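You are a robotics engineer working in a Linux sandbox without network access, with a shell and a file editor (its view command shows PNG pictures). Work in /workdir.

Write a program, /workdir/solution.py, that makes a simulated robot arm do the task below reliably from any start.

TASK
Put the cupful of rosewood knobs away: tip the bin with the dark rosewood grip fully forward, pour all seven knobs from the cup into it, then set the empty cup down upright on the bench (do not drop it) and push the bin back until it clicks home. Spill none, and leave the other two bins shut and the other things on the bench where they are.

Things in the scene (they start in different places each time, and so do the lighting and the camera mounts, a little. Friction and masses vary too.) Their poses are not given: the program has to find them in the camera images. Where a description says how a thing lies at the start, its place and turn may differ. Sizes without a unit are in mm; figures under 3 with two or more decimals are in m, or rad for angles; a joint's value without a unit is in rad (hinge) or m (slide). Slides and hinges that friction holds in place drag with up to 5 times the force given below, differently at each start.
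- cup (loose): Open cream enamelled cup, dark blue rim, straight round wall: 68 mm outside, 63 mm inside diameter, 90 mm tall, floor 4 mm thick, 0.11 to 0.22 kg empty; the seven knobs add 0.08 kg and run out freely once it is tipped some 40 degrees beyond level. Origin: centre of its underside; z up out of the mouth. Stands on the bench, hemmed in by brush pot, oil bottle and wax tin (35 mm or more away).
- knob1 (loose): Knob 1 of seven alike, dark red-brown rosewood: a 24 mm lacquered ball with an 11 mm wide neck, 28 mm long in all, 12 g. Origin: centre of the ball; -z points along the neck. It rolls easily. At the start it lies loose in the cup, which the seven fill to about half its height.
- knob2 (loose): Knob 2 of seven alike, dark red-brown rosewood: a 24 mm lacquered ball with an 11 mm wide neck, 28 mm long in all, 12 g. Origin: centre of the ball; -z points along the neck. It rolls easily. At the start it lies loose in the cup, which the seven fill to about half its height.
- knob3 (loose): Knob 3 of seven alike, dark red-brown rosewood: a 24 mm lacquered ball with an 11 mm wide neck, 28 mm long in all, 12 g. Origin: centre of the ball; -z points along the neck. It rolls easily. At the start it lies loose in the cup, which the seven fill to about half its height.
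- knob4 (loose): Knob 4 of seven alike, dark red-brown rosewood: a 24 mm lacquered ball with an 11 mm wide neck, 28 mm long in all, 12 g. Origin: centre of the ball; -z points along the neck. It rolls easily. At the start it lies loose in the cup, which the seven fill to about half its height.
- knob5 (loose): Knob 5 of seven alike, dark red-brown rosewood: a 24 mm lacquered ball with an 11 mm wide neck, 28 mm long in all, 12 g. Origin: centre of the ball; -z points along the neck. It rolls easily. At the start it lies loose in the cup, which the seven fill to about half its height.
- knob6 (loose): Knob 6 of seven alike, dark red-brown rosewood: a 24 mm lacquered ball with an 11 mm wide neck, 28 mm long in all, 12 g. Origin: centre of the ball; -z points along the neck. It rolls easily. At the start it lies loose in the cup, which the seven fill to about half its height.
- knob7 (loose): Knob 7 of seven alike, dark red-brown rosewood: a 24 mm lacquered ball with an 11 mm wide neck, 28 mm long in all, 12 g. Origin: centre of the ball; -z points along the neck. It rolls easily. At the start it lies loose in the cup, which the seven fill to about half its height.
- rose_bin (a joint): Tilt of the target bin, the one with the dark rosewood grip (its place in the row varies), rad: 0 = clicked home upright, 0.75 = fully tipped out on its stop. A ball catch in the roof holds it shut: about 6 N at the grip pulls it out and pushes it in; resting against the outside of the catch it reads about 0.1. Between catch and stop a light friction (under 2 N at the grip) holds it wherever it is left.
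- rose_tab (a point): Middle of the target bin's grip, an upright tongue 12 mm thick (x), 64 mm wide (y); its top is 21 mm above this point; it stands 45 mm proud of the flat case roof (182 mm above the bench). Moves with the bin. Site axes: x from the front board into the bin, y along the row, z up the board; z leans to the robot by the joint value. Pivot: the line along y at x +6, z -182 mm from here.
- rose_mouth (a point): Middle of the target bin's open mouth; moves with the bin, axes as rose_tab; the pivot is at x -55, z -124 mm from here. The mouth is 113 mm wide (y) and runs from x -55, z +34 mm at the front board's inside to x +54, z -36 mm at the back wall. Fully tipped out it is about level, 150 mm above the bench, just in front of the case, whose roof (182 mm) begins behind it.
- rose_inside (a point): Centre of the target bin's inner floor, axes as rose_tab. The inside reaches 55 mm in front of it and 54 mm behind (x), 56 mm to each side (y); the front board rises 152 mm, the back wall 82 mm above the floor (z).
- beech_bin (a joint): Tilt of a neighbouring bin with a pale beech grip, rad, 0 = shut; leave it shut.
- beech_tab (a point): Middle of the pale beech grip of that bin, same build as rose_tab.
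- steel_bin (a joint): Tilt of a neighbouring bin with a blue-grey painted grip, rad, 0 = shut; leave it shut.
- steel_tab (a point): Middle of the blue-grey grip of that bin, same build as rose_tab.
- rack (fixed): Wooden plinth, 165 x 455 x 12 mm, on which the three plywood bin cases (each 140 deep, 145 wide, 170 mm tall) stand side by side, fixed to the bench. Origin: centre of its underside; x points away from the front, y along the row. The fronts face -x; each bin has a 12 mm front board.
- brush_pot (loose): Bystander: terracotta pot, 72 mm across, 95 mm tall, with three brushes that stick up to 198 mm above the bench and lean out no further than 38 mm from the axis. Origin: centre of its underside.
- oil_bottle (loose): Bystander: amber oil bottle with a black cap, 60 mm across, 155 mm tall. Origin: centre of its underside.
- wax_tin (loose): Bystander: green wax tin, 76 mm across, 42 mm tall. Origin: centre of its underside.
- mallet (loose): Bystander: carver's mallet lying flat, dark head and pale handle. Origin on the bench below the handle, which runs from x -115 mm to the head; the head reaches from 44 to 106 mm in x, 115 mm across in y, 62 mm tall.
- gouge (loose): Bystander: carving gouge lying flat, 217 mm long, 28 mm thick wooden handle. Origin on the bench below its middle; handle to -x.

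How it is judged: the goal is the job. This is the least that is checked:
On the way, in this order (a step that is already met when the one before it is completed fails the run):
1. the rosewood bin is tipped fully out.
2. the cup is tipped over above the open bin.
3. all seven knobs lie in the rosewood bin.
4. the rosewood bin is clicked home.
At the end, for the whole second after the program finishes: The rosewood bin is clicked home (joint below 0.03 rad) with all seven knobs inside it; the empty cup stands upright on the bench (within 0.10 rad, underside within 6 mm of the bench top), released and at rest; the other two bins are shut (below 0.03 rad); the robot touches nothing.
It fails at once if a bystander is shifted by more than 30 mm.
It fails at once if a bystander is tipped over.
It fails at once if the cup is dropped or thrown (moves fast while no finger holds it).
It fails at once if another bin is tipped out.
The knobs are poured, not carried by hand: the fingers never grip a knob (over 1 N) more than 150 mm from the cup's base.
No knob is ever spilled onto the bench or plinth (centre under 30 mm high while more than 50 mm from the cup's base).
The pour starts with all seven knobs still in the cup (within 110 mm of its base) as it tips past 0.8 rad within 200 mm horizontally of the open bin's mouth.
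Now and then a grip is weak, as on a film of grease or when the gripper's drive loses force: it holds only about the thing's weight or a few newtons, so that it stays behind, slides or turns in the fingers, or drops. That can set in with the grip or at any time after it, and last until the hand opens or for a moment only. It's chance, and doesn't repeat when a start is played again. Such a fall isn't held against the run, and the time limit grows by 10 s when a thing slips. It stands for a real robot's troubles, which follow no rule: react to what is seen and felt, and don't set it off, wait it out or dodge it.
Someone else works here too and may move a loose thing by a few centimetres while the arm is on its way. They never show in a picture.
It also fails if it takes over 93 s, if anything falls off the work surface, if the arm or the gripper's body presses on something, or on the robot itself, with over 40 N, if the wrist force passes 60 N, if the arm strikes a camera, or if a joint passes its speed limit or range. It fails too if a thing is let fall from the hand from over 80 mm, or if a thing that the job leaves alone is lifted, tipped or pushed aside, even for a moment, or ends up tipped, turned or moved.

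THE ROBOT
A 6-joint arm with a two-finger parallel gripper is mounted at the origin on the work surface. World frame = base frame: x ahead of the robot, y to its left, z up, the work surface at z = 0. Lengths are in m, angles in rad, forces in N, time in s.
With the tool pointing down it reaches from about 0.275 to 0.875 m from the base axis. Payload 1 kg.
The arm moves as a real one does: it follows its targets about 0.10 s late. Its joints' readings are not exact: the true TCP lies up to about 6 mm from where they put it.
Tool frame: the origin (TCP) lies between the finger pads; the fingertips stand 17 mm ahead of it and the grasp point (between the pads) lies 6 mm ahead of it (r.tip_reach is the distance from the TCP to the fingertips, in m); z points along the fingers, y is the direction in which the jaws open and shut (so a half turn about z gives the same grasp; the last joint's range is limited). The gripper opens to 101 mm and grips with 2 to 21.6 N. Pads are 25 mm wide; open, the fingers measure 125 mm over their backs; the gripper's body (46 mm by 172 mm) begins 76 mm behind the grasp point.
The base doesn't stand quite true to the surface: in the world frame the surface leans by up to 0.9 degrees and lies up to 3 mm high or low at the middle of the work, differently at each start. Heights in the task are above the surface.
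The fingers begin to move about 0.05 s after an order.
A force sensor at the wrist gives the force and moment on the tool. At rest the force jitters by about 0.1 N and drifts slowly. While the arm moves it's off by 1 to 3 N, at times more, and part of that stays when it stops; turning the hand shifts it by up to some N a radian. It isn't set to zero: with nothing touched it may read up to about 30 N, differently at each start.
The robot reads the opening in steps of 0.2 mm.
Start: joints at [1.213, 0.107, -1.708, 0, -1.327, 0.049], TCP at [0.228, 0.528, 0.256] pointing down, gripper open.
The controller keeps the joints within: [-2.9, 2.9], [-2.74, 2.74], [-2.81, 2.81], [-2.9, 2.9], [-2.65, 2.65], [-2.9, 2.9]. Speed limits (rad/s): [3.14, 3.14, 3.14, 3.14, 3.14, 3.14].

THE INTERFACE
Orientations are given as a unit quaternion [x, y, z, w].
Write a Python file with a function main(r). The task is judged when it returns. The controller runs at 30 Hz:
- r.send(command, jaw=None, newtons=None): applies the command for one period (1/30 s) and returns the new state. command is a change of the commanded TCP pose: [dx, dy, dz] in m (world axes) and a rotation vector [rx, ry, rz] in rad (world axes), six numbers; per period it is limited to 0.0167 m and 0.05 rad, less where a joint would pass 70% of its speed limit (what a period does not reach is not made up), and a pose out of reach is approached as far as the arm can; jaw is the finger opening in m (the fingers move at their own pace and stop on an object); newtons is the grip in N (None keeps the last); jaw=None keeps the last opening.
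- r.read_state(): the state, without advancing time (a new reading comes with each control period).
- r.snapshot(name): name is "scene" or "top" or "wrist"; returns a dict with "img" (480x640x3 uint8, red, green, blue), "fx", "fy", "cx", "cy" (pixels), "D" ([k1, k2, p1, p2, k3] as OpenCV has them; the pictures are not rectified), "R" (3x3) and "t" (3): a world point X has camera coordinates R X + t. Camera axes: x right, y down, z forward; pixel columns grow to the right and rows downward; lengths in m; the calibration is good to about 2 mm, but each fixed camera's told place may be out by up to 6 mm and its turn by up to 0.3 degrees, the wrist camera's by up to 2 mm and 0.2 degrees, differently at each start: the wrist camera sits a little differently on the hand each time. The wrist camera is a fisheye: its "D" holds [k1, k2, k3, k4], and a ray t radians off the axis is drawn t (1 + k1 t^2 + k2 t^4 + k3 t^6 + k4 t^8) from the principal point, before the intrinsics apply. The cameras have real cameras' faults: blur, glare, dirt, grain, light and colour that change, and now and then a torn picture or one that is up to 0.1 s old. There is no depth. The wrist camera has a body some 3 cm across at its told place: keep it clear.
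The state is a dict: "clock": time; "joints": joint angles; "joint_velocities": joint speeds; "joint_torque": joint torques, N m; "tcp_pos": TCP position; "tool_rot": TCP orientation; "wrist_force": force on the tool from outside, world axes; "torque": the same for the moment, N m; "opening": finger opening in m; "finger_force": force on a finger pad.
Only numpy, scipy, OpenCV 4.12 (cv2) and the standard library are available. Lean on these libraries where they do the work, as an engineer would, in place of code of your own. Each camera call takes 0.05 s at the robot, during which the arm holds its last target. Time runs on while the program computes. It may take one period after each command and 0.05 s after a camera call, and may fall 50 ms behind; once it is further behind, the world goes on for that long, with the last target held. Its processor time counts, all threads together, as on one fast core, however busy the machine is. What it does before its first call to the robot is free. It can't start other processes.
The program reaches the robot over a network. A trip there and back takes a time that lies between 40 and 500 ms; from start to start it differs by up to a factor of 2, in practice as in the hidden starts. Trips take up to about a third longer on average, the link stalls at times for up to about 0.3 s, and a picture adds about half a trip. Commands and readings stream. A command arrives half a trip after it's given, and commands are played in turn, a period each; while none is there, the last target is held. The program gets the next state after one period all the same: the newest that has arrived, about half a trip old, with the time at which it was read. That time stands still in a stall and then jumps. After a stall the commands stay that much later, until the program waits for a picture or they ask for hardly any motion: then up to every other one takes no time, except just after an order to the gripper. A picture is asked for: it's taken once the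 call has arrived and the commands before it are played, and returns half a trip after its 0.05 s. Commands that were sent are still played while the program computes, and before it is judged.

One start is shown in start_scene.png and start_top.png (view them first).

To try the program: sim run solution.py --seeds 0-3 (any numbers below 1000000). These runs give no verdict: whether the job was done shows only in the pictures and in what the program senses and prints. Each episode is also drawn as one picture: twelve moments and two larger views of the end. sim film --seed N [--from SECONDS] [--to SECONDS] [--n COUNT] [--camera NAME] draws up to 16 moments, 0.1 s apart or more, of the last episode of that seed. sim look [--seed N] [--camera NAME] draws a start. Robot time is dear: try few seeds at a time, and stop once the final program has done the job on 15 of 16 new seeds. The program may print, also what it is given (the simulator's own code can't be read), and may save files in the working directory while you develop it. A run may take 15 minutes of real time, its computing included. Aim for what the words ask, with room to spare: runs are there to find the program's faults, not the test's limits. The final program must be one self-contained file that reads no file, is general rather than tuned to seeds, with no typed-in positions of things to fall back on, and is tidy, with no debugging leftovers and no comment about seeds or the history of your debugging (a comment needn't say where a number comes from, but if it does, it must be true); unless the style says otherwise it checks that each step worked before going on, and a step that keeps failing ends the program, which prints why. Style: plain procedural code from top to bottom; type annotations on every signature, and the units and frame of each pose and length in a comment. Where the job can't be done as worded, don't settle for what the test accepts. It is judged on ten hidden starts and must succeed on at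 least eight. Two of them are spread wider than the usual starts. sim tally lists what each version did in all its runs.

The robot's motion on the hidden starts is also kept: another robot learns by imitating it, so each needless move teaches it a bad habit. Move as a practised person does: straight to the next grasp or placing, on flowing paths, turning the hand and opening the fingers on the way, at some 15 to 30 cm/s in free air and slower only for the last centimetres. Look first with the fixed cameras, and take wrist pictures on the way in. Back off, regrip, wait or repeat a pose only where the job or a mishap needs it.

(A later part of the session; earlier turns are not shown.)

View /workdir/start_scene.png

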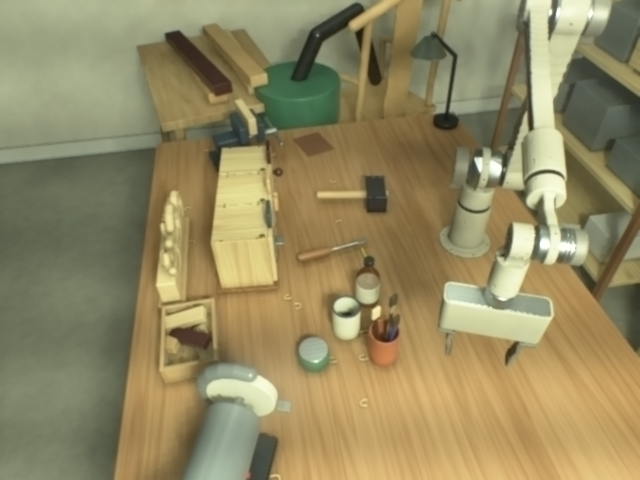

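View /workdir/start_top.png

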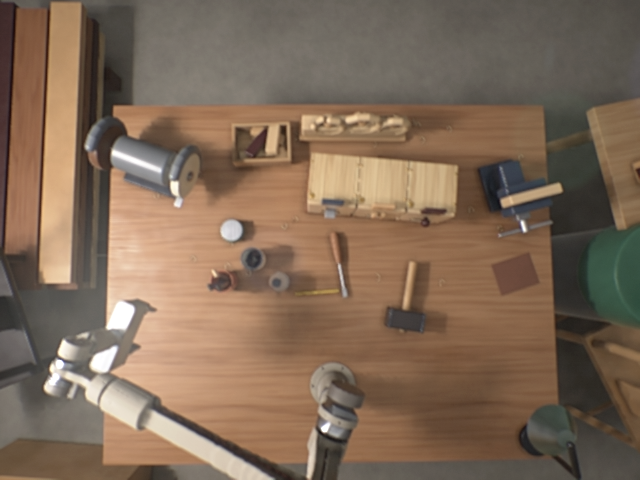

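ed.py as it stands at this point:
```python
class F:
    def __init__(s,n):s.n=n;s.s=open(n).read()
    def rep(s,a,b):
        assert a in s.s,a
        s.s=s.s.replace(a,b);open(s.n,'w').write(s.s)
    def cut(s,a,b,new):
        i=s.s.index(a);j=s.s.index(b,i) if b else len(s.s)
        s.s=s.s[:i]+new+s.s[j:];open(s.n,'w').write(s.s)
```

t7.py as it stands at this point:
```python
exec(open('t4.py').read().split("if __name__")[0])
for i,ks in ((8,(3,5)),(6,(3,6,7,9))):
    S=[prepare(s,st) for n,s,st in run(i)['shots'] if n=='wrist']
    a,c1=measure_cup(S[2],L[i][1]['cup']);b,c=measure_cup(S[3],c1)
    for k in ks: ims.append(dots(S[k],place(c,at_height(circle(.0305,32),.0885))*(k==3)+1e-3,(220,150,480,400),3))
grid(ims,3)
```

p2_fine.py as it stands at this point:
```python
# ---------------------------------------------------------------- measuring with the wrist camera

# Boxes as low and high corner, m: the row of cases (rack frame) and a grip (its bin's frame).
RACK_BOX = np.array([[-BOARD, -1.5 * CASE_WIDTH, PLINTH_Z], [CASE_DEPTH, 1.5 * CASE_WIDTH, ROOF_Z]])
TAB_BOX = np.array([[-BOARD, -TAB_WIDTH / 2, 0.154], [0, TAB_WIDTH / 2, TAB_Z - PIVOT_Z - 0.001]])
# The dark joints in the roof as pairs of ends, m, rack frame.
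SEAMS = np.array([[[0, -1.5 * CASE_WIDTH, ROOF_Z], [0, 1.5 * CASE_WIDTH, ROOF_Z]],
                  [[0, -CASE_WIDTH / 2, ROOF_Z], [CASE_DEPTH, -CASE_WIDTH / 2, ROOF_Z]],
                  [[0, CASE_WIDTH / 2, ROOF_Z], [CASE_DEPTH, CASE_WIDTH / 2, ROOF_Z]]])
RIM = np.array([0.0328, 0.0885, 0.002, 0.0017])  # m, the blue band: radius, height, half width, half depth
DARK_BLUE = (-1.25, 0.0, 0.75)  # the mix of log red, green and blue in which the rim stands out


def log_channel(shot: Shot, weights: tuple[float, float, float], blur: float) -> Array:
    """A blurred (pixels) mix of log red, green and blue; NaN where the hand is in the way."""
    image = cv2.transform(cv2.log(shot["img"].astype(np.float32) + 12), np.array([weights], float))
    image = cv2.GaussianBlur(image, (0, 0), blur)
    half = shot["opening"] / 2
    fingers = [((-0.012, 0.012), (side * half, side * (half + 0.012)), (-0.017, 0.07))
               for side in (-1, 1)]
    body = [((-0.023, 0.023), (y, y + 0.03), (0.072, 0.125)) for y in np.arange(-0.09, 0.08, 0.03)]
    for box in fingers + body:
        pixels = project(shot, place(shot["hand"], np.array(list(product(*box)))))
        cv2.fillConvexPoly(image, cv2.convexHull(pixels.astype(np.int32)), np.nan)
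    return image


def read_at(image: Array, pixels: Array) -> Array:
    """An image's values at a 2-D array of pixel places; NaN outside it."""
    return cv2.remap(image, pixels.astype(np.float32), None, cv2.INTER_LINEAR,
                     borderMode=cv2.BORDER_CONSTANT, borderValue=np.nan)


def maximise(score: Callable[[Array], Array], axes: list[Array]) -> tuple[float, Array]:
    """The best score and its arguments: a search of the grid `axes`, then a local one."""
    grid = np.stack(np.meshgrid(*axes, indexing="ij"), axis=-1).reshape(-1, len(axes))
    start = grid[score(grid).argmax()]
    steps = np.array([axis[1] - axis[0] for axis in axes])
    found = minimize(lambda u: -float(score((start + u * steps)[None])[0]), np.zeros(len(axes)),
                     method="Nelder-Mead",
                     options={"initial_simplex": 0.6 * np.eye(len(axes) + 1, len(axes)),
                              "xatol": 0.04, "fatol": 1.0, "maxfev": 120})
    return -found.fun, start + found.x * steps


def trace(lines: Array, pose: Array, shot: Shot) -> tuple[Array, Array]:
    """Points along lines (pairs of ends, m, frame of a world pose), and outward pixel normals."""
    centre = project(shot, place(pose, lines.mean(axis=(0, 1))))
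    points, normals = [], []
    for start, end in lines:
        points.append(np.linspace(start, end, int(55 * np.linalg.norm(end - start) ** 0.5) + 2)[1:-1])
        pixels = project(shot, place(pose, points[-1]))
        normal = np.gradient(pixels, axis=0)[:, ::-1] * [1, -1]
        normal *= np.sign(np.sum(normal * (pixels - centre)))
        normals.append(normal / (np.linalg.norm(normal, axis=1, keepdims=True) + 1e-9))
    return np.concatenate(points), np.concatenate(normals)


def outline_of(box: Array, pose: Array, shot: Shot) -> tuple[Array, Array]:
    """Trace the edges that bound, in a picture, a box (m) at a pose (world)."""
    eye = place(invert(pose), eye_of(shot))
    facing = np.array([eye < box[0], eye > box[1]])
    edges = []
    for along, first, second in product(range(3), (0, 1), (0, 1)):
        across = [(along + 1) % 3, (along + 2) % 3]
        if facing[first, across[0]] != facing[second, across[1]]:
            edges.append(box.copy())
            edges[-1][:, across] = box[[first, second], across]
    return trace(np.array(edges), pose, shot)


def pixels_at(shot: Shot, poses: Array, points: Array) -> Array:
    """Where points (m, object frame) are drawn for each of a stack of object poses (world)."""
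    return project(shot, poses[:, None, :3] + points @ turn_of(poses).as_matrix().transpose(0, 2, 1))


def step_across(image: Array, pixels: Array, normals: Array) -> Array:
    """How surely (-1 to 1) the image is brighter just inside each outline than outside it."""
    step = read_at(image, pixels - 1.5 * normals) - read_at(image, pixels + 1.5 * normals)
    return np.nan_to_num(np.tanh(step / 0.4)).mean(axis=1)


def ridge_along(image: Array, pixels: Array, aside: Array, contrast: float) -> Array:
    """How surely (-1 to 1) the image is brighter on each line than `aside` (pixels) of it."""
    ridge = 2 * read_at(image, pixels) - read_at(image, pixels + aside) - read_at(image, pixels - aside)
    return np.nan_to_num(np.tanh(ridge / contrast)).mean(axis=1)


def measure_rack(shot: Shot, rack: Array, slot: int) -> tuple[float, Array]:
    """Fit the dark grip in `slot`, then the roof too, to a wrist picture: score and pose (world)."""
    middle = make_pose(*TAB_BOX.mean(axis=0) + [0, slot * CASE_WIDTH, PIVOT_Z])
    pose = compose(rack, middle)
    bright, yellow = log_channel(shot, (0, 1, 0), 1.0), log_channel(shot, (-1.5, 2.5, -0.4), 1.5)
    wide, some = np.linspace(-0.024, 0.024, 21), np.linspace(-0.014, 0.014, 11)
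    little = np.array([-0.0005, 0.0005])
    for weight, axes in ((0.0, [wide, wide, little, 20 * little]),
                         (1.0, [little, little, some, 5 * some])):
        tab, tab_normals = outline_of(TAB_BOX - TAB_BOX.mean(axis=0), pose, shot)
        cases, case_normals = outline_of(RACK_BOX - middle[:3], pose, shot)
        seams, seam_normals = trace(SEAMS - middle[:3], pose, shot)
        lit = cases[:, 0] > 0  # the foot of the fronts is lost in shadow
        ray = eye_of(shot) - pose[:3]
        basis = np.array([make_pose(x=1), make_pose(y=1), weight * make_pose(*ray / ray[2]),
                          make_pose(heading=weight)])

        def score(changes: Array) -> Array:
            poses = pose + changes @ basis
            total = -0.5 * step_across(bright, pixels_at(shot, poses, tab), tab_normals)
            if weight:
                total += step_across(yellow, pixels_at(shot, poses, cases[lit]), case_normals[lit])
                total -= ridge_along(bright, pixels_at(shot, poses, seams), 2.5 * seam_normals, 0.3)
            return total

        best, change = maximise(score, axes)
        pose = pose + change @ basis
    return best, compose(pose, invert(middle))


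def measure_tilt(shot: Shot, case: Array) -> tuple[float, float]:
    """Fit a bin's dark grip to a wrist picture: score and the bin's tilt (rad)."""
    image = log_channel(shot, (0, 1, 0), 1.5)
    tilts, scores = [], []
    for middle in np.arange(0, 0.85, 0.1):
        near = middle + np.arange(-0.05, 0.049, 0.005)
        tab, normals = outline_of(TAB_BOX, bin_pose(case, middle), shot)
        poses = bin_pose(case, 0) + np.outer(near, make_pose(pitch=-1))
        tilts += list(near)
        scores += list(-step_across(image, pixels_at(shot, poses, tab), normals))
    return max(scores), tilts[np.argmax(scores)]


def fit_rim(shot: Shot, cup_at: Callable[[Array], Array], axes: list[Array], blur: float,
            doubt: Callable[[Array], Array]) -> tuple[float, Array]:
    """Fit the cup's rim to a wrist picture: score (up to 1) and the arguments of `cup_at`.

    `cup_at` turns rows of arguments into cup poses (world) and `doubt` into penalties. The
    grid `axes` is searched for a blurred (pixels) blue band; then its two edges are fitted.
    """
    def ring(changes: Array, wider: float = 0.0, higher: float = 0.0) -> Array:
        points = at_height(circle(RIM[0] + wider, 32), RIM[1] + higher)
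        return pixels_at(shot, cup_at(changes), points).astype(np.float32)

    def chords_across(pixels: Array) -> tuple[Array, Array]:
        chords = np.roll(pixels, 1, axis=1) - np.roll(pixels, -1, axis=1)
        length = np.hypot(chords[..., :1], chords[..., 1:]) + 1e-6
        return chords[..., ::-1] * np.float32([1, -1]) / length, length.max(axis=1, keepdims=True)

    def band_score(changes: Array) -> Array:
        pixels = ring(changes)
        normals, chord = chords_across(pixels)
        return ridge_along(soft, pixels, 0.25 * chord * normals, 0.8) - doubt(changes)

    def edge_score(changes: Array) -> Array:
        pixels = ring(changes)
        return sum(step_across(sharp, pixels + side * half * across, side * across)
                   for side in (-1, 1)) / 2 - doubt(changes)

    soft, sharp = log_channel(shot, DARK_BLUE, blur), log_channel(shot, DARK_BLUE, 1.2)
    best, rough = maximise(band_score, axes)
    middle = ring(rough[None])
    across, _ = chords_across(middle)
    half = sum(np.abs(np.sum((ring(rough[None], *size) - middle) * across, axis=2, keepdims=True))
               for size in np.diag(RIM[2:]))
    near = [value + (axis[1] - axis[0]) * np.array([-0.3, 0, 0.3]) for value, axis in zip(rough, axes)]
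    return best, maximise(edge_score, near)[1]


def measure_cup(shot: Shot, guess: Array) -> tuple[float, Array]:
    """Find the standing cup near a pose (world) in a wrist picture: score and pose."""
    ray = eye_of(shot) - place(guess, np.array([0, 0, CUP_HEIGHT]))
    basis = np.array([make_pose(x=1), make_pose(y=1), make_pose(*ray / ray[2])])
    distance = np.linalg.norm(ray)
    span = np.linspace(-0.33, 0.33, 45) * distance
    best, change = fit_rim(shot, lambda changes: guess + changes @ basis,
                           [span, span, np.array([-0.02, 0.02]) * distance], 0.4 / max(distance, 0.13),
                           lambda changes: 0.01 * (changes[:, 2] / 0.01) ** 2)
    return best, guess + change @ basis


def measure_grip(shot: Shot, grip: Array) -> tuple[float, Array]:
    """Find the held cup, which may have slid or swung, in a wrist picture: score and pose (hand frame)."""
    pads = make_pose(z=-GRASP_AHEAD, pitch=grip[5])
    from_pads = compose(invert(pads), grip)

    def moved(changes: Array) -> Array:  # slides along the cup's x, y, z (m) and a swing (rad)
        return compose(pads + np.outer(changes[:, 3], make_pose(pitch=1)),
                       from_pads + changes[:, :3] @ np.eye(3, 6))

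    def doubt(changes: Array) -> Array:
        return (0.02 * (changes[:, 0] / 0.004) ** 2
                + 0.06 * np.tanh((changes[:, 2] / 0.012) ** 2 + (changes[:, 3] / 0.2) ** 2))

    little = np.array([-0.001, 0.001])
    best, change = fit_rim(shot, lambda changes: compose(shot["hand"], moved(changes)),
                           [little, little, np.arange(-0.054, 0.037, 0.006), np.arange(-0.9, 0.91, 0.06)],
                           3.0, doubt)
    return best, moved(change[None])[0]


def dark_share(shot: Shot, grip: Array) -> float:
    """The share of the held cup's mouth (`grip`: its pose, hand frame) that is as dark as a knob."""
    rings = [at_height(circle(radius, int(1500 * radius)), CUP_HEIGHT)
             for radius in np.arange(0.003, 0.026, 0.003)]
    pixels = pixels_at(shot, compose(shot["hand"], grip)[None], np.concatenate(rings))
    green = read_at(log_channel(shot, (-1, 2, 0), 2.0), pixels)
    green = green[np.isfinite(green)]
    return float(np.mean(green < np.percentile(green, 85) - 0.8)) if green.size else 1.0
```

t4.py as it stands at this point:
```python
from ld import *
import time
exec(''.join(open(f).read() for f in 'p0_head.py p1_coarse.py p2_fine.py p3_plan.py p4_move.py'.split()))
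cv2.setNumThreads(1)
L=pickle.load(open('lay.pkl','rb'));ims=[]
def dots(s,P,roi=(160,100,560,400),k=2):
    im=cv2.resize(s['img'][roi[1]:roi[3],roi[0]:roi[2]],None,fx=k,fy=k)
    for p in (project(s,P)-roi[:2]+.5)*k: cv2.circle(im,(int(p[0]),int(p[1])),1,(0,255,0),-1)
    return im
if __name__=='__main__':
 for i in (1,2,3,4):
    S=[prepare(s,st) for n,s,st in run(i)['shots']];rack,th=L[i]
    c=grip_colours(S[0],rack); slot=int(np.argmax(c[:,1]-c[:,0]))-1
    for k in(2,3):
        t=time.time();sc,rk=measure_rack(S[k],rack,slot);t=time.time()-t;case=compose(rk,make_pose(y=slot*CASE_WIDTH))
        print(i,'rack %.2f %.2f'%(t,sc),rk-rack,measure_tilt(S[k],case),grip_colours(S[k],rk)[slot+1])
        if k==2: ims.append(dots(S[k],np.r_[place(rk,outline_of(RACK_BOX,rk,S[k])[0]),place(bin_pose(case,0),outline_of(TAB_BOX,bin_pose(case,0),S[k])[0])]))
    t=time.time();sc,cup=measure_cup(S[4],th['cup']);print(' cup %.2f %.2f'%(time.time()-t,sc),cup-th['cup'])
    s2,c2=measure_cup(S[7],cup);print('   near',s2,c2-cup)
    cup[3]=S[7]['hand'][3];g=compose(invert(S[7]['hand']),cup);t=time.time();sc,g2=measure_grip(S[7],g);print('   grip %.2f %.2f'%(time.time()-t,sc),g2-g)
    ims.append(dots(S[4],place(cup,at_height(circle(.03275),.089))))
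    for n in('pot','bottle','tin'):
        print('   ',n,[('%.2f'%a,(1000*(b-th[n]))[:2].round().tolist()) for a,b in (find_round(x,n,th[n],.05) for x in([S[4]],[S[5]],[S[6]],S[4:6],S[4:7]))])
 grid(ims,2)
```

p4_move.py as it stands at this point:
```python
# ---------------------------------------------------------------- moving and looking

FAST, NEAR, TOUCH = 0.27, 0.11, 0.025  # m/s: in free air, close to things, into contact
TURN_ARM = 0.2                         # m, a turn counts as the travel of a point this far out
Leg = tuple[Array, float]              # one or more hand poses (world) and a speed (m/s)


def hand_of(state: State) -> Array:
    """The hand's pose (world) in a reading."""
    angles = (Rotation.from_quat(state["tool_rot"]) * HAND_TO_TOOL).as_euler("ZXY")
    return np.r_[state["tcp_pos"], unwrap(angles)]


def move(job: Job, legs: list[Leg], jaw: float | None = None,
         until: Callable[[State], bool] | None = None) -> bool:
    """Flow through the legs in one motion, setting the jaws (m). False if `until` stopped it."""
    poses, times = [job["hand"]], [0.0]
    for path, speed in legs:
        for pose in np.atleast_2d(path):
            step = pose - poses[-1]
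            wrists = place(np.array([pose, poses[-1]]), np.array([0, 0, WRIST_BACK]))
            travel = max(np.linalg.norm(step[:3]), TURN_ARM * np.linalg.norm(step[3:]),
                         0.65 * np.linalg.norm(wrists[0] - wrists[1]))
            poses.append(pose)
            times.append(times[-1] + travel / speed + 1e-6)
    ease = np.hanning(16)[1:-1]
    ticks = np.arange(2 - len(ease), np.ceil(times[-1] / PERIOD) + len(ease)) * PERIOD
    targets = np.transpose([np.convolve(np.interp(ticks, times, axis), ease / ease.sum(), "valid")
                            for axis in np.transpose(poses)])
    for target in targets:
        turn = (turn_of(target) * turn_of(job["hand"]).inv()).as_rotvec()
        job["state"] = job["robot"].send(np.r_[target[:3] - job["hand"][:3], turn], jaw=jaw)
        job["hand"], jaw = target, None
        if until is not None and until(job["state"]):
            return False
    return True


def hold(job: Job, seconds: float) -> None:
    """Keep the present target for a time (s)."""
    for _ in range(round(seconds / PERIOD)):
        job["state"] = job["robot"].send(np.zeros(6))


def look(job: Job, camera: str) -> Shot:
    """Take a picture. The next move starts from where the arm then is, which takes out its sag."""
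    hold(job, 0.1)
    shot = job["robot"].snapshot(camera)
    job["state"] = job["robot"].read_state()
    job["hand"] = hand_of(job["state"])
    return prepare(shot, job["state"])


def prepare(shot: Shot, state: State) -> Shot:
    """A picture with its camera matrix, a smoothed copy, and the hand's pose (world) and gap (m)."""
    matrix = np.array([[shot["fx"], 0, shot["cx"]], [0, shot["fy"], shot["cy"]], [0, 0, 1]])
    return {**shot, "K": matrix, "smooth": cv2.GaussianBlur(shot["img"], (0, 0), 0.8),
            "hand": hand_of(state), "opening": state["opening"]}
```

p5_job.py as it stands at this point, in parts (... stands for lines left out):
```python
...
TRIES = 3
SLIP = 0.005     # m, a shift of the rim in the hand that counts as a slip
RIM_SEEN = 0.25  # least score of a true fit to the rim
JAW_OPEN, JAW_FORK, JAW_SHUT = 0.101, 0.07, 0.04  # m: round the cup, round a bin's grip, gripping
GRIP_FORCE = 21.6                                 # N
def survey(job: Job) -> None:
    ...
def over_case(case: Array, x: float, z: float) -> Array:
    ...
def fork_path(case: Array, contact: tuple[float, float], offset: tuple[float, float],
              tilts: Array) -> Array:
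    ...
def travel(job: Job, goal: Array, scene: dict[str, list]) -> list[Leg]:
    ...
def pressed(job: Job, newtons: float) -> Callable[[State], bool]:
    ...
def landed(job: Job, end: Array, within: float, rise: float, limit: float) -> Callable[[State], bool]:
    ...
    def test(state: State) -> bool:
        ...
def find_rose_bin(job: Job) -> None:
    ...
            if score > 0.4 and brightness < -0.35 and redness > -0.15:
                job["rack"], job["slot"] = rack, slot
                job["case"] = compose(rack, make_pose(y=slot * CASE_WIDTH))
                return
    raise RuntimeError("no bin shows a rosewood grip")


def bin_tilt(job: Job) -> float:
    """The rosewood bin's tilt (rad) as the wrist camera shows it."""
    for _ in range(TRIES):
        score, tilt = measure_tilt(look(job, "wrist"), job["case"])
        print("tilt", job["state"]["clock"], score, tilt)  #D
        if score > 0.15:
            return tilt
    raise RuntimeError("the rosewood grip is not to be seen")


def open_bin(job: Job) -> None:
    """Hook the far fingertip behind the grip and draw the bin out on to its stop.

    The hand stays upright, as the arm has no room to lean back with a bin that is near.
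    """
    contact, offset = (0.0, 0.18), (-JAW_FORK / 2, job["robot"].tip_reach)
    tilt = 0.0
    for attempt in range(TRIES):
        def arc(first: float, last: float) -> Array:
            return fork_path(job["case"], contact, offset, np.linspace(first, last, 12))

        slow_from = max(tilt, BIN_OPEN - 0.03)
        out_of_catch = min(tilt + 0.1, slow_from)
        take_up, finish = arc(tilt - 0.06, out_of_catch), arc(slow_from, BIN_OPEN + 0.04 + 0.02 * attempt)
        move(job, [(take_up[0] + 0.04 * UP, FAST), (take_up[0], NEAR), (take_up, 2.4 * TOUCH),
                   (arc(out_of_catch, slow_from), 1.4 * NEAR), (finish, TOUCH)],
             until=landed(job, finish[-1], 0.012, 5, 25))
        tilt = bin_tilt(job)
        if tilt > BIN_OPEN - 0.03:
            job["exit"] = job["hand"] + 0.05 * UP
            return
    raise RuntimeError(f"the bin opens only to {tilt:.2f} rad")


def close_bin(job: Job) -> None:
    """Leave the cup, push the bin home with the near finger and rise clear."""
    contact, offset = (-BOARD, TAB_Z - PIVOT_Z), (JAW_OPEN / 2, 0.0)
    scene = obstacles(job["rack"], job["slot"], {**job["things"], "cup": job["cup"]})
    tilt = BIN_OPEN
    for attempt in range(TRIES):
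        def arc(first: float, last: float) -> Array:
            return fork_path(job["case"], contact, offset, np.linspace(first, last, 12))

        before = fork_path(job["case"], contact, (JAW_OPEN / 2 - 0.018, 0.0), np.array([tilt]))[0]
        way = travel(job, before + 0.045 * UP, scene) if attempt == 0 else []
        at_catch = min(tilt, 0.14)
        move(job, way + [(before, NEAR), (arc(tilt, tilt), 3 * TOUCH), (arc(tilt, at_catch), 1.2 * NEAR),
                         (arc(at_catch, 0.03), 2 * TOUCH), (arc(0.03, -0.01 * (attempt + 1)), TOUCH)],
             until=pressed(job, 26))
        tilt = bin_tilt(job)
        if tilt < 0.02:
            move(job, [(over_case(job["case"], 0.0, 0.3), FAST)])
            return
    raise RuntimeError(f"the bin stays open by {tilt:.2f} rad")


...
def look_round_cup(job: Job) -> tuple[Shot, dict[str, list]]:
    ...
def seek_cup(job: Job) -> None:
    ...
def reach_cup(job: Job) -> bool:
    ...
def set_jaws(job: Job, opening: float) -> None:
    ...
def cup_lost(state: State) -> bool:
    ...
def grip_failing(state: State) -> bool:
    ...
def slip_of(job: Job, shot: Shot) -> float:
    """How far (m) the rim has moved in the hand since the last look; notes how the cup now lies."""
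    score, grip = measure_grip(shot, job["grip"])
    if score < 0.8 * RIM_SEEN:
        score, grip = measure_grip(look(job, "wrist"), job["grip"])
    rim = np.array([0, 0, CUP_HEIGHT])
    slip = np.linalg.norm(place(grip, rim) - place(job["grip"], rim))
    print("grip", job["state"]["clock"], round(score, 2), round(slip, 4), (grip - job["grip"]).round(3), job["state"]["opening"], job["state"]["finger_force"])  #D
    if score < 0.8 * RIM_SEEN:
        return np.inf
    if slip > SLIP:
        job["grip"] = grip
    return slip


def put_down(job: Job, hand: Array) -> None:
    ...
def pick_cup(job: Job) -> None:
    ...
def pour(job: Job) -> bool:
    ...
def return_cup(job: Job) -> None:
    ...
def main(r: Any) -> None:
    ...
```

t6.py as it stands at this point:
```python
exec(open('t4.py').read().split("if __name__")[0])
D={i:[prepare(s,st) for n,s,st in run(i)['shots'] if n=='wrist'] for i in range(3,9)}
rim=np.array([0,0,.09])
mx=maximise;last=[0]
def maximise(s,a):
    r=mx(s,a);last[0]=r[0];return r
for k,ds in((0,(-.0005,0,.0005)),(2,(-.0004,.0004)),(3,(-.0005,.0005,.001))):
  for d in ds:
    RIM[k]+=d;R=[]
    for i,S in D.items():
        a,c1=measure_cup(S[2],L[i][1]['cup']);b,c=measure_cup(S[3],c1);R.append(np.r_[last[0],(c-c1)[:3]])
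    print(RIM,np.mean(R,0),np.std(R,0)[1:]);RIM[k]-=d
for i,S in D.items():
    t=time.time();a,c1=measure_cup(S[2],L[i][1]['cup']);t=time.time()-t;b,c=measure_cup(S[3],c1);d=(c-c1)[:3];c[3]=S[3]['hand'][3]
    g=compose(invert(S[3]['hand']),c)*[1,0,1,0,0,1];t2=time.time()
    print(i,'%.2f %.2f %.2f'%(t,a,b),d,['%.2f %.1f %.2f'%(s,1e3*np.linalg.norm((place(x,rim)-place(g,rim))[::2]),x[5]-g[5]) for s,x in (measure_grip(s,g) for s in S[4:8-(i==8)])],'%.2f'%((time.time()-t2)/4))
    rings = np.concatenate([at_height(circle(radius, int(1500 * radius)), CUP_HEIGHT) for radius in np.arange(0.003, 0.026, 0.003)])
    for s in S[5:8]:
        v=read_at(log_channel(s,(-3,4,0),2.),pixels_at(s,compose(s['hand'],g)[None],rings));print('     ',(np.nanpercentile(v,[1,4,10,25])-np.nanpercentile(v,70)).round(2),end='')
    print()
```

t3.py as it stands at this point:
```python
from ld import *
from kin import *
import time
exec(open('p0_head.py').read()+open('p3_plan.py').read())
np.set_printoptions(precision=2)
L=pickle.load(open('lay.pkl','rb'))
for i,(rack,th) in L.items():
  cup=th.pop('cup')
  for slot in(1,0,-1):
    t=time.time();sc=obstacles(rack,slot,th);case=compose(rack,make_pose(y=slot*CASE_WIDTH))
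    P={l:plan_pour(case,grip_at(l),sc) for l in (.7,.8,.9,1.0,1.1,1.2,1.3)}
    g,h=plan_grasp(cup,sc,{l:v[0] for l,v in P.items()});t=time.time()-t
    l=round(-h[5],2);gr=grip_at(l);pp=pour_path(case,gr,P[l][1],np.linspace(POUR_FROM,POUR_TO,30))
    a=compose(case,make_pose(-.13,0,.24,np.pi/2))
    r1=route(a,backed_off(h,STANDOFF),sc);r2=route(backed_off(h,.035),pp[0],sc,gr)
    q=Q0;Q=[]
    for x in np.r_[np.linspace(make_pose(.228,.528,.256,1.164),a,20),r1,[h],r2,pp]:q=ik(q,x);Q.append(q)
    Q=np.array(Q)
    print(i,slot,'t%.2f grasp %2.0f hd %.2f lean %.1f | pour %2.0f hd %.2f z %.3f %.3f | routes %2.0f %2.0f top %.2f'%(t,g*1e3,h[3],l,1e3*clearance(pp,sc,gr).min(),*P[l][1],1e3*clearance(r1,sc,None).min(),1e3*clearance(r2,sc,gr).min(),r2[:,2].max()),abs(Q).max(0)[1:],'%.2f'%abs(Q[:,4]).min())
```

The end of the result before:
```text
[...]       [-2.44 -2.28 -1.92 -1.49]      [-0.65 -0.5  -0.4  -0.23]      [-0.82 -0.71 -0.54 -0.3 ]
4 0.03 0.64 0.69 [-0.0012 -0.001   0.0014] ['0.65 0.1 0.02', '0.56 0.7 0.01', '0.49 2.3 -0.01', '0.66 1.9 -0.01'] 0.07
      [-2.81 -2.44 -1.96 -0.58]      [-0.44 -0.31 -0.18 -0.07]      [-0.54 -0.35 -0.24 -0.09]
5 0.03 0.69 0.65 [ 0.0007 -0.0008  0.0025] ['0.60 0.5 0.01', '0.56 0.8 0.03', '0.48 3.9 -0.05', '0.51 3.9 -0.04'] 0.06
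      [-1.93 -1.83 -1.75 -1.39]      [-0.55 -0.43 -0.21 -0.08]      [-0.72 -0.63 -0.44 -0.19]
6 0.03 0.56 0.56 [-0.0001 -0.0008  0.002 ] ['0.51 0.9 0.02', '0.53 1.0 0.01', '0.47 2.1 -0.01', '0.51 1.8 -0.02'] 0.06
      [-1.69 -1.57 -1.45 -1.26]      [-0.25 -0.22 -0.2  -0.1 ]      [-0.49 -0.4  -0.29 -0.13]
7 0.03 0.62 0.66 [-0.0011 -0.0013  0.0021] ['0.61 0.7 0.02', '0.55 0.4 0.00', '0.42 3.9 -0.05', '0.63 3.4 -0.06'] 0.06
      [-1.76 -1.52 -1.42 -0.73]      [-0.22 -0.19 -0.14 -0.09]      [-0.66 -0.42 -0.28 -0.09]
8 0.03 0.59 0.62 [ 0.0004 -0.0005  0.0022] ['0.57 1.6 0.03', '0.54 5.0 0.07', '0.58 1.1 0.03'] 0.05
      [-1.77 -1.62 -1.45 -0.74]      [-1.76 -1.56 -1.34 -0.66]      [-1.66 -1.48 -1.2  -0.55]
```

```bash
cd /workdir; sed -i 's/RIM = np.array(\[0.0328, 0.0885, 0.002, 0.0017\])/RIM = np.array([0.0321, 0.0885, 0.0021, 0.002])/' p2_fine.py
cat > t7.py <<'E'
exec(open('t4.py').read().split("if __name__")[0])
rim=np.array([0,0,.09])
mx=maximise;last=[]
def maximise(s,a):
    r=mx(s,a);last.append((round(r[0],3),r[1].round(4),round(float(s(np.zeros((1,len(a))))[0]),3)));return r
for i,ks in ((3,(4,5,6,7)),(8,(5,)),(7,(7,))):
    S=[prepare(s,st) for n,s,st in run(i)['shots'] if n=='wrist']
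    a,c1=measure_cup(S[2],L[i][1]['cup']);b,c=measure_cup(S[3],c1);c[3]=S[3]['hand'][3]
    g=compose(invert(S[3]['hand']),c)*[1,0,1,0,0,1]
    for k in ks:
        s,x=measure_grip(S[k],g);print(i,k,last[-2:])
        ims.append(dots(S[k],place(compose(S[k]['hand'],x),at_height(circle(.0321,64),.0885)),(220,150,480,400),2))
        im=np.nan_to_num(log_channel(S[k],DARK_BLUE,1.2),nan=-2)[150:400,220:480];ims.append(cv2.resize(np.dstack([cv2.normalize(im,None,0,255,cv2.NORM_MINMAX).astype(np.uint8)]*3),None,fx=2,fy=2))
grid(ims,4)
E
python3 t7.py
```

View /workdir/v.png

```text
3 4 [(np.float64(0.515), array([-0.0011,  0.0002, -0.0012,  0.0543]), 0.445), (np.float64(0.484), array([-0.0017,  0.0002, -0.0001,  0.0529]), 0.443)]
3 5 [(np.float64(0.478), array([-0.0004,  0.0006, -0.0023,  0.0287]), 0.37), (np.float64(0.425), array([ 0.0003,  0.0008, -0.0007,  0.0274]), 0.24)]
3 6 [(np.float64(0.381), array([-0.0015, -0.0005,  0.    , -0.034 ]), 0.145), (np.float64(0.326), array([-0.0007, -0.0006, -0.0001, -0.0603]), 0.044)]
3 7 [(np.float64(0.41), array([-0.0011, -0.0013, -0.0045,  0.0899]), 0.26), (np.float64(0.32), array([-0.0026, -0.0015, -0.0037,  0.1032]), 0.111)]
8 5 [(np.float64(0.542), array([ 0.0001, -0.0011, -0.0019,  0.0873]), 0.411), (np.float64(0.362), array([ 0.0012, -0.0019, -0.003 ,  0.0661]), 0.336)]
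7 7 [(np.float64(0.629), array([-0.001 ,  0.0003,  0.0002, -0.0469]), 0.419), (np.float64(0.546), array([-0.0002,  0.0006,  0.0005, -0.0544]), 0.388)]
```

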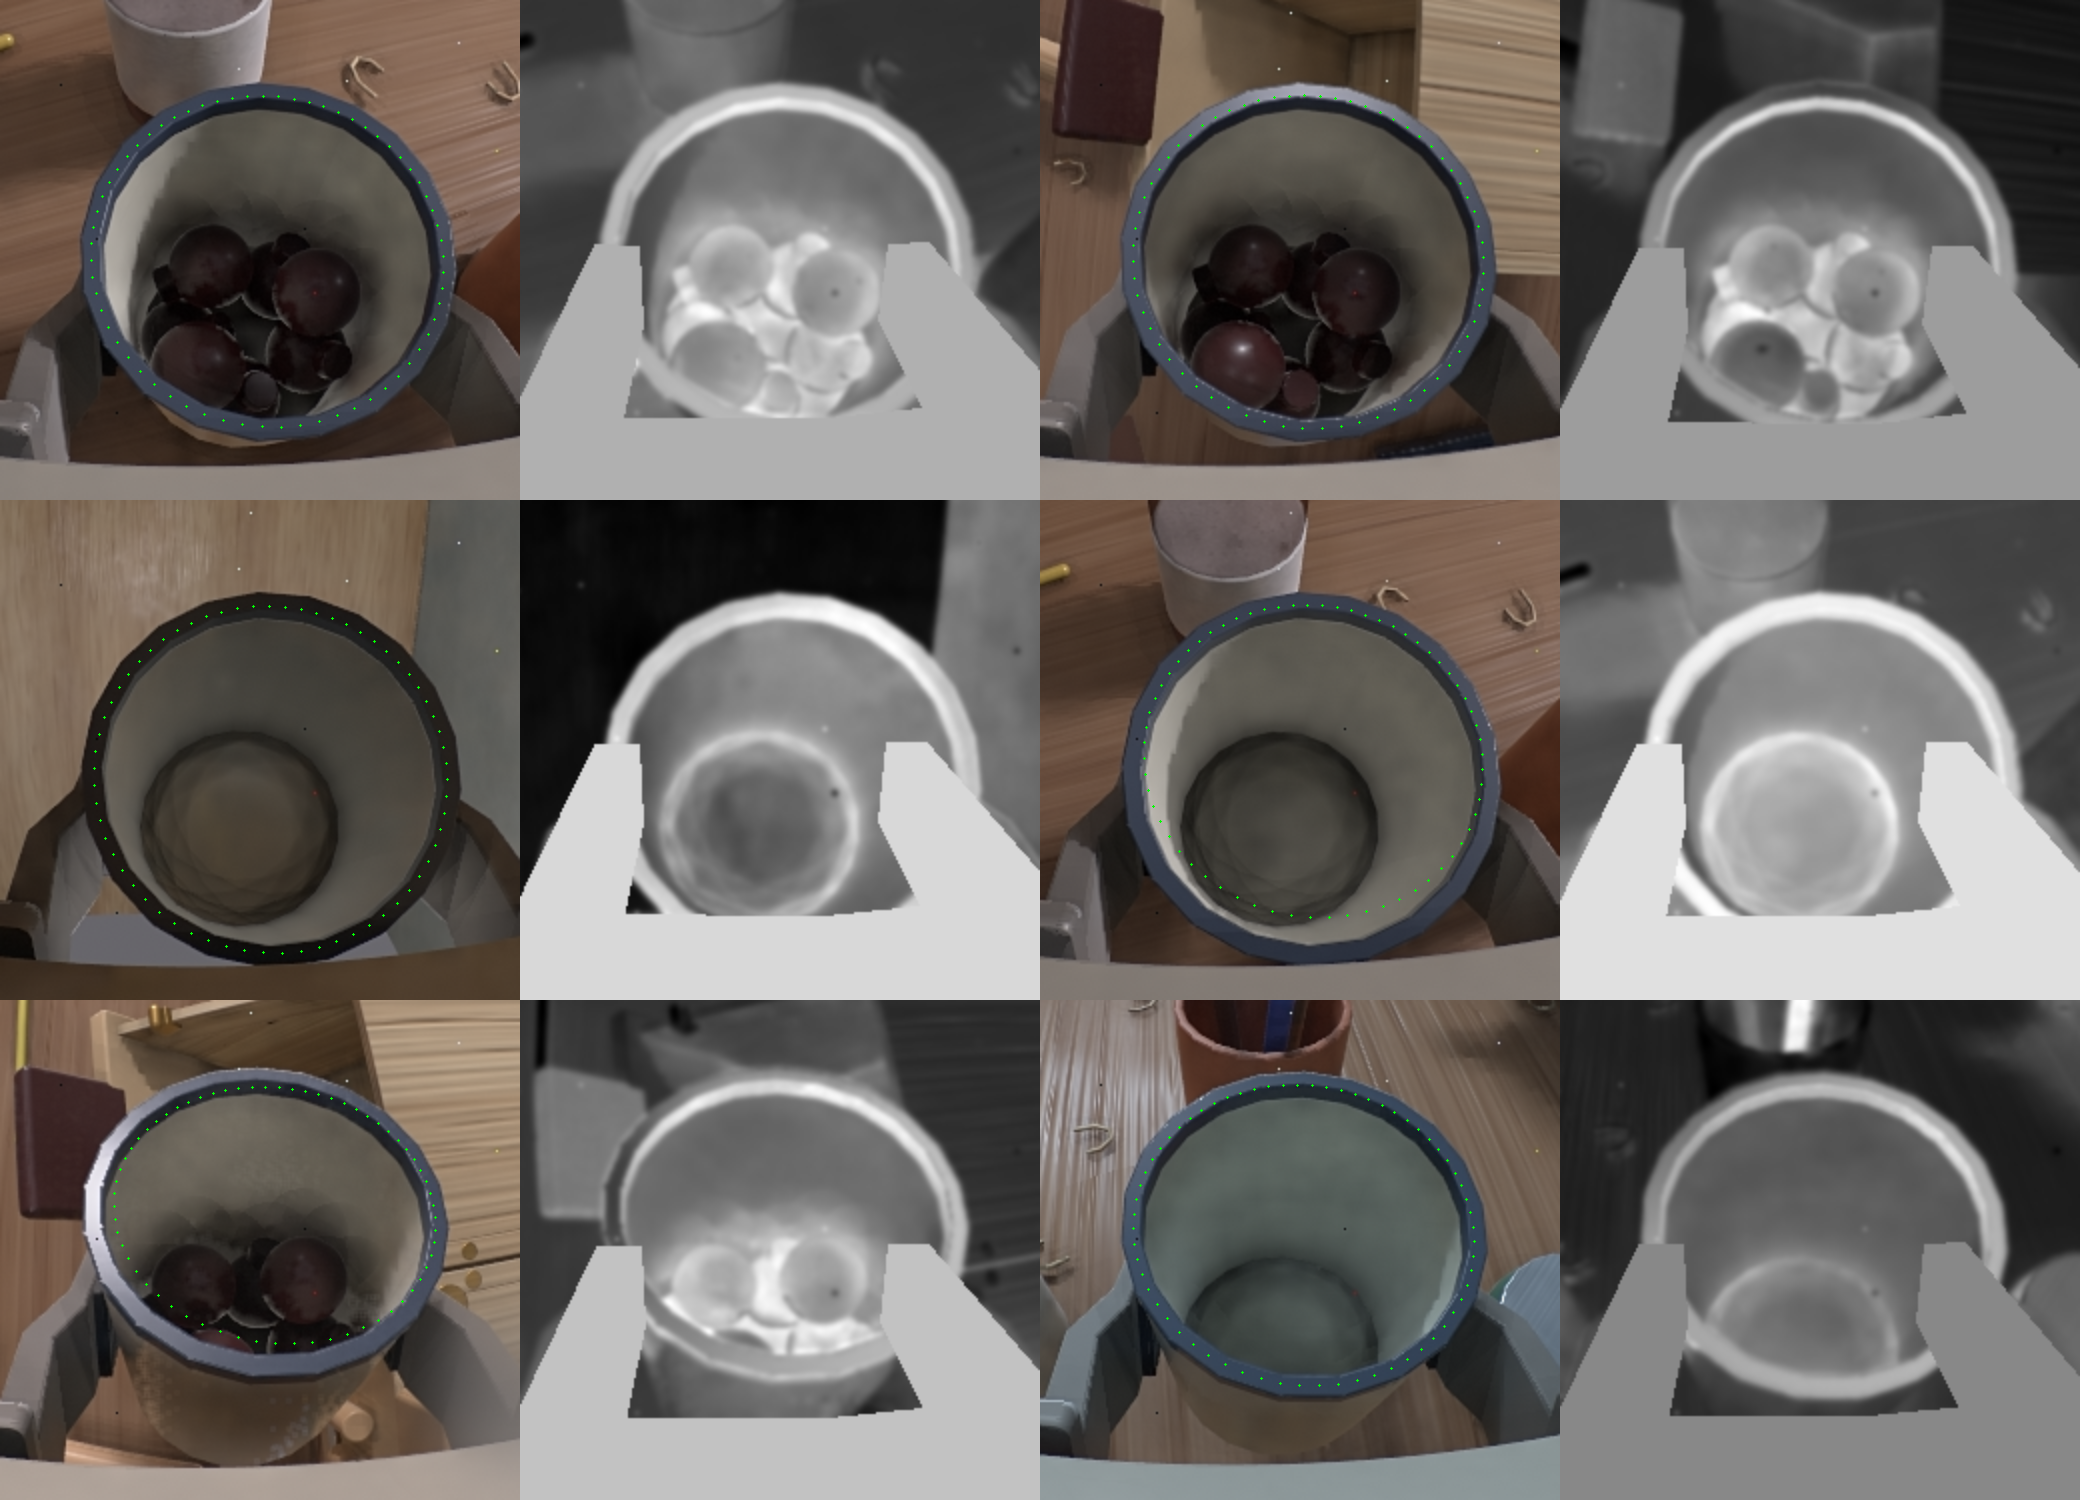

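```bash
cd /workdir; python3 - <<'E'
from ed import F
f=F('p2_fine.py')
f.cut("def log_channel(","def read_at",'''def log_channel(shot: Shot, weights: tuple[float, float, float], blur: float,
                behind_fingers: bool) -> Array:
    """A blurred (pixels) mix of log red, green and blue; NaN where the hand hides the subject."""
    image = cv2.transform(cv2.log(shot["img"].astype(np.float32) + 12), np.array([weights], float))
    image = cv2.GaussianBlur(image, (0, 0), blur)
    half = shot["opening"] / 2
    # Ranges of x, y and z in m, hand frame.
    boxes = [((-0.022, 0.022), (y, y + 0.03), (0.076, 0.125)) for y in np.arange(-0.09, 0.08, 0.03)]
    if behind_fingers:
        boxes += [((-0.012, 0.012), (side * half, side * (half + 0.012)), (-0.017, 0.07))
                  for side in (-1, 1)]
    for box in boxes:
        pixels = project(shot, place(shot["hand"], np.array(list(product(*box)))))
        cv2.fillConvexPoly(image, cv2.convexHull(pixels.astype(np.int32)), np.nan)
    return image


''')
f.rep("""    bright, yellow = log_channel(shot, (0, 1, 0), 1.0), log_channel(shot, (-1.5, 2.5, -0.4), 1.5)""","""    bright, yellow = log_channel(shot, BRIGHT, 1.0, True), log_channel(shot, PLYWOOD, 1.5, True)""")
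f.rep("log_channel(shot, (0, 1, 0), 1.5)","log_channel(shot, BRIGHT, 1.5, True)")
f.rep("""    soft, sharp = log_channel(shot, DARK_BLUE, blur), log_channel(shot, DARK_BLUE, 1.2)
""","""    soft = [log_channel(shot, mix, blur, False) for mix in (BLUE, DARK_BLUE)]
    sharp = [log_channel(shot, mix, 1.2, False) for mix in (BLUE, DARK_BLUE)]
""")
f.rep("return ridge_along(soft, pixels, 0.25 * chord * normals, 0.8) - doubt(changes)","return np.mean([ridge_along(image, pixels, 0.25 * chord * normals, 0.8)\n                        for image in soft], axis=0) - doubt(changes)")
f.rep("""sum(step_across(sharp, pixels + side * half * across, side * across)
                   for side in (-1, 1)) / 2 - doubt""","""np.mean([step_across(image, pixels + side * half * across, side * across)
                        for image in sharp for side in (-1, 1)], axis=0) - doubt""")
f.cut("DARK_BLUE = ","\n\n\ndef log_channel","""# Mixes of log red, green and blue in which things stand out.
BRIGHT, PLYWOOD, ENAMEL = (0.0, 1.0, 0.0), (-1.5, 2.5, -0.4), (-3.0, 4.0, 0.0)
BLUE, DARK_BLUE = (-1.1, 0.0, 1.1), (-1.3, 0.0, 0.6)""")
f.rep("log_channel(shot, (-1, 2, 0), 2.0)","log_channel(shot, ENAMEL, 2.0, False)")
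f.rep("np.percentile(green, 85) - 0.8","np.percentile(green, 70) - 1.0")
f.rep("green = ","pale = ");f.rep("green[np.isfinite(green)]","pale[np.isfinite(pale)]");f.rep("(green < np.percentile(green, 70) - 1.0)) if green.size","(pale < np.percentile(pale, 70) - 1.0)) if pale.size")

f=F('p4_move.py')
f.rep('''def move(job: Job, legs: list[Leg], jaw: float | None = None,
         until: Callable[[State], bool] | None = None) -> bool:
    """Flow through the legs in one motion, setting the jaws (m). False if `until` stopped it."""
    poses, times = [job["hand"]], [0.0]
''','''def move(job: Job, legs: list[Leg], jaw: float | None = None,
         until: Callable[[State], bool] | None = None) -> bool:
    """Flow through the legs in one motion. False if the test `until` stopped it.

    The jaws are set to `jaw` (m) on the way: after the first leg if there are several.
    """
    poses, times = [job["hand"]], [0.0]
''')
f.rep('''    for target in targets:
''','''    jaw_time = times[len(np.atleast_2d(legs[0][0]))] if len(legs) > 1 else ticks[0]
    jaw_tick = np.searchsorted(ticks, jaw_time)
    for tick, target in enumerate(targets):
''')
f.rep('''turn], jaw=jaw)
        job["hand"], jaw = target, None''','''turn],
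                                         jaw=jaw if tick == jaw_tick else None)
        job["hand"] = target''')
f.rep("FAST, NEAR, TOUCH = 0.27, 0.11","FAST, NEAR, TOUCH = 0.29, 0.11")

f=F('p5_job.py')
f.cut("def bin_tilt(","def open_bin",'''def bin_tilt(job: Job, above: Array) -> float:
    """Rise to a hand pose (world) clear of the grip and read the bin's tilt (rad) from there."""
    move(job, [(above, 0.7 * FAST)])
    for _ in range(TRIES):
        score, tilt = measure_tilt(look(job, "wrist"), job["case"])
        print("tilt", job["state"]["clock"], score, tilt)  #D
        if score > 0.25:
            return tilt
    raise RuntimeError("the rosewood grip is not to be seen")


''')
f.cut("        move(job, [(take_up[0] + 0.04","    raise RuntimeError(f\"the bin opens",'''        stopped = not move(job, [(take_up[0] + 0.04 * UP, FAST), (take_up[0], NEAR), (take_up, 2.4 * TOUCH),
                                 (arc(out_of_catch, slow_from), 1.4 * NEAR), (finish, TOUCH)],
                           until=landed(job, arc(BIN_OPEN, BIN_OPEN)[0], 0.005, 4, 25))
        job["exit"] = job["hand"] + 0.05 * UP
        tip = place(invert(job["case"]), job["state"]["tcp_pos"]) - [offset[0], 0, offset[1] + PIVOT_Z]
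        print("open", stopped, np.arctan2(-tip[0], tip[2]))  #D
        if stopped and np.arctan2(-tip[0], tip[2]) > BIN_OPEN - 0.02:
            return
        job["exit"] += 0.03 * UP
        tilt = bin_tilt(job, job["exit"])
        if tilt > BIN_OPEN - 0.02:
            return
''')
f.rep("BIN_OPEN + 0.04 + 0.02 * attempt","BIN_OPEN + 0.07")
f.rep("""    tilt = 0.0
    for attempt in""","""    tilt = 0.0
    for _ in""")
f.rep("(JAW_OPEN / 2, 0.0)","(JAW_FORK / 2, 0.002)");f.rep("(JAW_OPEN / 2 - 0.018, 0.0)","(offset[0] - 0.018, offset[1])")
f.rep("""             until=pressed(job, 26))
        tilt = bin_tilt(job)
        if tilt < 0.02:
            move(job, [(over_case(job["case"], 0.0, 0.3), FAST)])
""","""             jaw=JAW_FORK, until=pressed(job, 24))
        tilt = bin_tilt(job, compose(job["hand"], make_pose(y=0.05, z=0.07)))
        if tilt < 0.025:
""")
f.rep("slip = np.linalg.norm(place(grip, rim) - place(job[\"grip\"], rim))","slip = np.linalg.norm((place(grip, rim) - place(job[\"grip\"], rim))[::2])")
f=F('t6.py')
f.cut("for k,ds in","for i,S in D.items():\n    t=",'');f.rep("(-3,4,0),2.)","(-3,4,0),2.,False)")
F('t3.py').rep("P.items()})","P.items()},None)")
E
OMP_NUM_THREADS=1 python3 t6.py;OMP_NUM_THREADS=1 python3 t3.py | awk '$5<18'
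```

```text
3 0.06 0.66 0.70 [ 0.     -0.     -0.0006] ['0.69 0.4 0.04', '0.69 1.4 0.02', '0.35 4.5 -0.07', '0.63 4.5 -0.07'] 0.08
      [-2.46 -2.14 -1.87 -1.43]      [-0.64 -0.5  -0.37 -0.22]      [-0.84 -0.76 -0.53 -0.31]
4 0.05 0.64 0.75 [-0.0005 -0.0004 -0.001 ] ['0.73 0.3 0.01', '0.63 0.7 0.02', '0.39 2.3 -0.02', '0.77 2.1 -0.01'] 0.07
      [-2.87 -2.32 -1.91 -0.49]      [-0.44 -0.31 -0.19 -0.09]      [-0.53 -0.33 -0.22 -0.09]
5 0.04 0.69 0.77 [ 0.0004 -0.0004  0.0003] ['0.77 0.2 0.03', '0.67 0.5 0.03', '0.52 3.4 -0.04', '0.78 3.6 -0.04'] 0.07
      [-1.94 -1.87 -1.74 -1.4 ]      [-0.53 -0.39 -0.21 -0.08]      [-0.76 -0.64 -0.44 -0.21]
6 0.04 0.57 0.64 [-0.0001 -0.0005  0.    ] ['0.65 1.3 0.03', '0.65 0.8 0.03', '0.49 2.0 -0.02', '0.71 1.8 -0.01'] 0.06
      [-1.73 -1.59 -1.46 -1.22]      [-0.25 -0.22 -0.19 -0.11]      [-0.49 -0.4  -0.28 -0.12]
7 0.04 0.62 0.71 [-0.0006 -0.0005 -0.0002] ['0.69 0.3 0.01', '0.64 0.6 0.01', '0.36 3.7 -0.05', '0.75 3.4 -0.05'] 0.07
      [-1.71 -1.57 -1.39 -0.61]      [-0.24 -0.19 -0.14 -0.1 ]      [-0.62 -0.43 -0.28 -0.09]
8 0.04 0.60 0.64 [-0.     -0.0002 -0.0001] ['0.62 1.8 0.03', '0.54 1.7 0.01', '0.64 1.0 0.03'] 0.06
      [-1.76 -1.57 -1.42 -0.72]      [-1.76 -1.58 -1.3  -0.6 ]      [-1.59 -1.47 -1.14 -0.48]
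3 1 t0.06 grasp  9 hd 2.90 lean 0.8 | pour 20 hd 1.45 z 0.190 0.220 | routes 15 11 top 0.27 [0.67 2.22 1.14 1.93 2.77] 1.31
3 0 t0.06 grasp  9 hd 2.90 lean 0.8 | pour 20 hd 1.45 z 0.190 0.220 | routes 15 11 top 0.34 [0.67 2.26 1.37 1.89 2.77] 1.20
3 -1 t0.06 grasp  9 hd 2.90 lean 0.8 | pour 21 hd 1.65 z 0.190 0.220 | routes 15 11 top 0.34 [0.67 2.31 1.79 1.96 2.77] 0.89
4 1 t0.06 grasp 11 hd 2.84 lean 1.1 | pour 18 hd 1.45 z 0.183 0.195 | routes 15 18 top 0.29 [0.9  2.13 0.77 2.09 2.65] 1.29
7 1 t0.06 grasp  9 hd 2.96 lean 1.1 | pour 18 hd 1.45 z 0.183 0.195 | routes 12 10 top 0.26 [0.89 2.09 0.88 2.14 2.77] 1.29
7 0 t0.06 grasp 16 hd 1.46 lean 0.9 | pour 18 hd 1.45 z 0.183 0.195 | routes 24 16 top 0.24 [0.41 2.18 1.15 1.82 2.27] 1.03
7 -1 t0.06 grasp 16 hd 1.46 lean 0.9 | pour 17 hd 1.65 z 0.183 0.195 | routes 24 16 top 0.29 [0.51 2.25 1.49 1.62 2.31] 1.03
21 1 t0.06 grasp 16 hd 2.30 lean 1.1 | pour 18 hd 1.45 z 0.183 0.195 | routes 31 24 top 0.24 [0.7  2.22 0.91 1.83 2.45] 1.30
21 0 t0.07 grasp 16 hd 2.30 lean 1.1 | pour 18 hd 1.45 z 0.183 0.195 | routes 31 24 top 0.26 [0.7  2.29 1.09 1.71 2.45] 1.23
21 -1 t0.07 grasp 16 hd 2.30 lean 1.1 | pour 20 hd 1.45 z 0.183 0.195 | routes 31 29 top 0.26 [0.7  2.34 1.29 1.78 2.45] 1.10
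```

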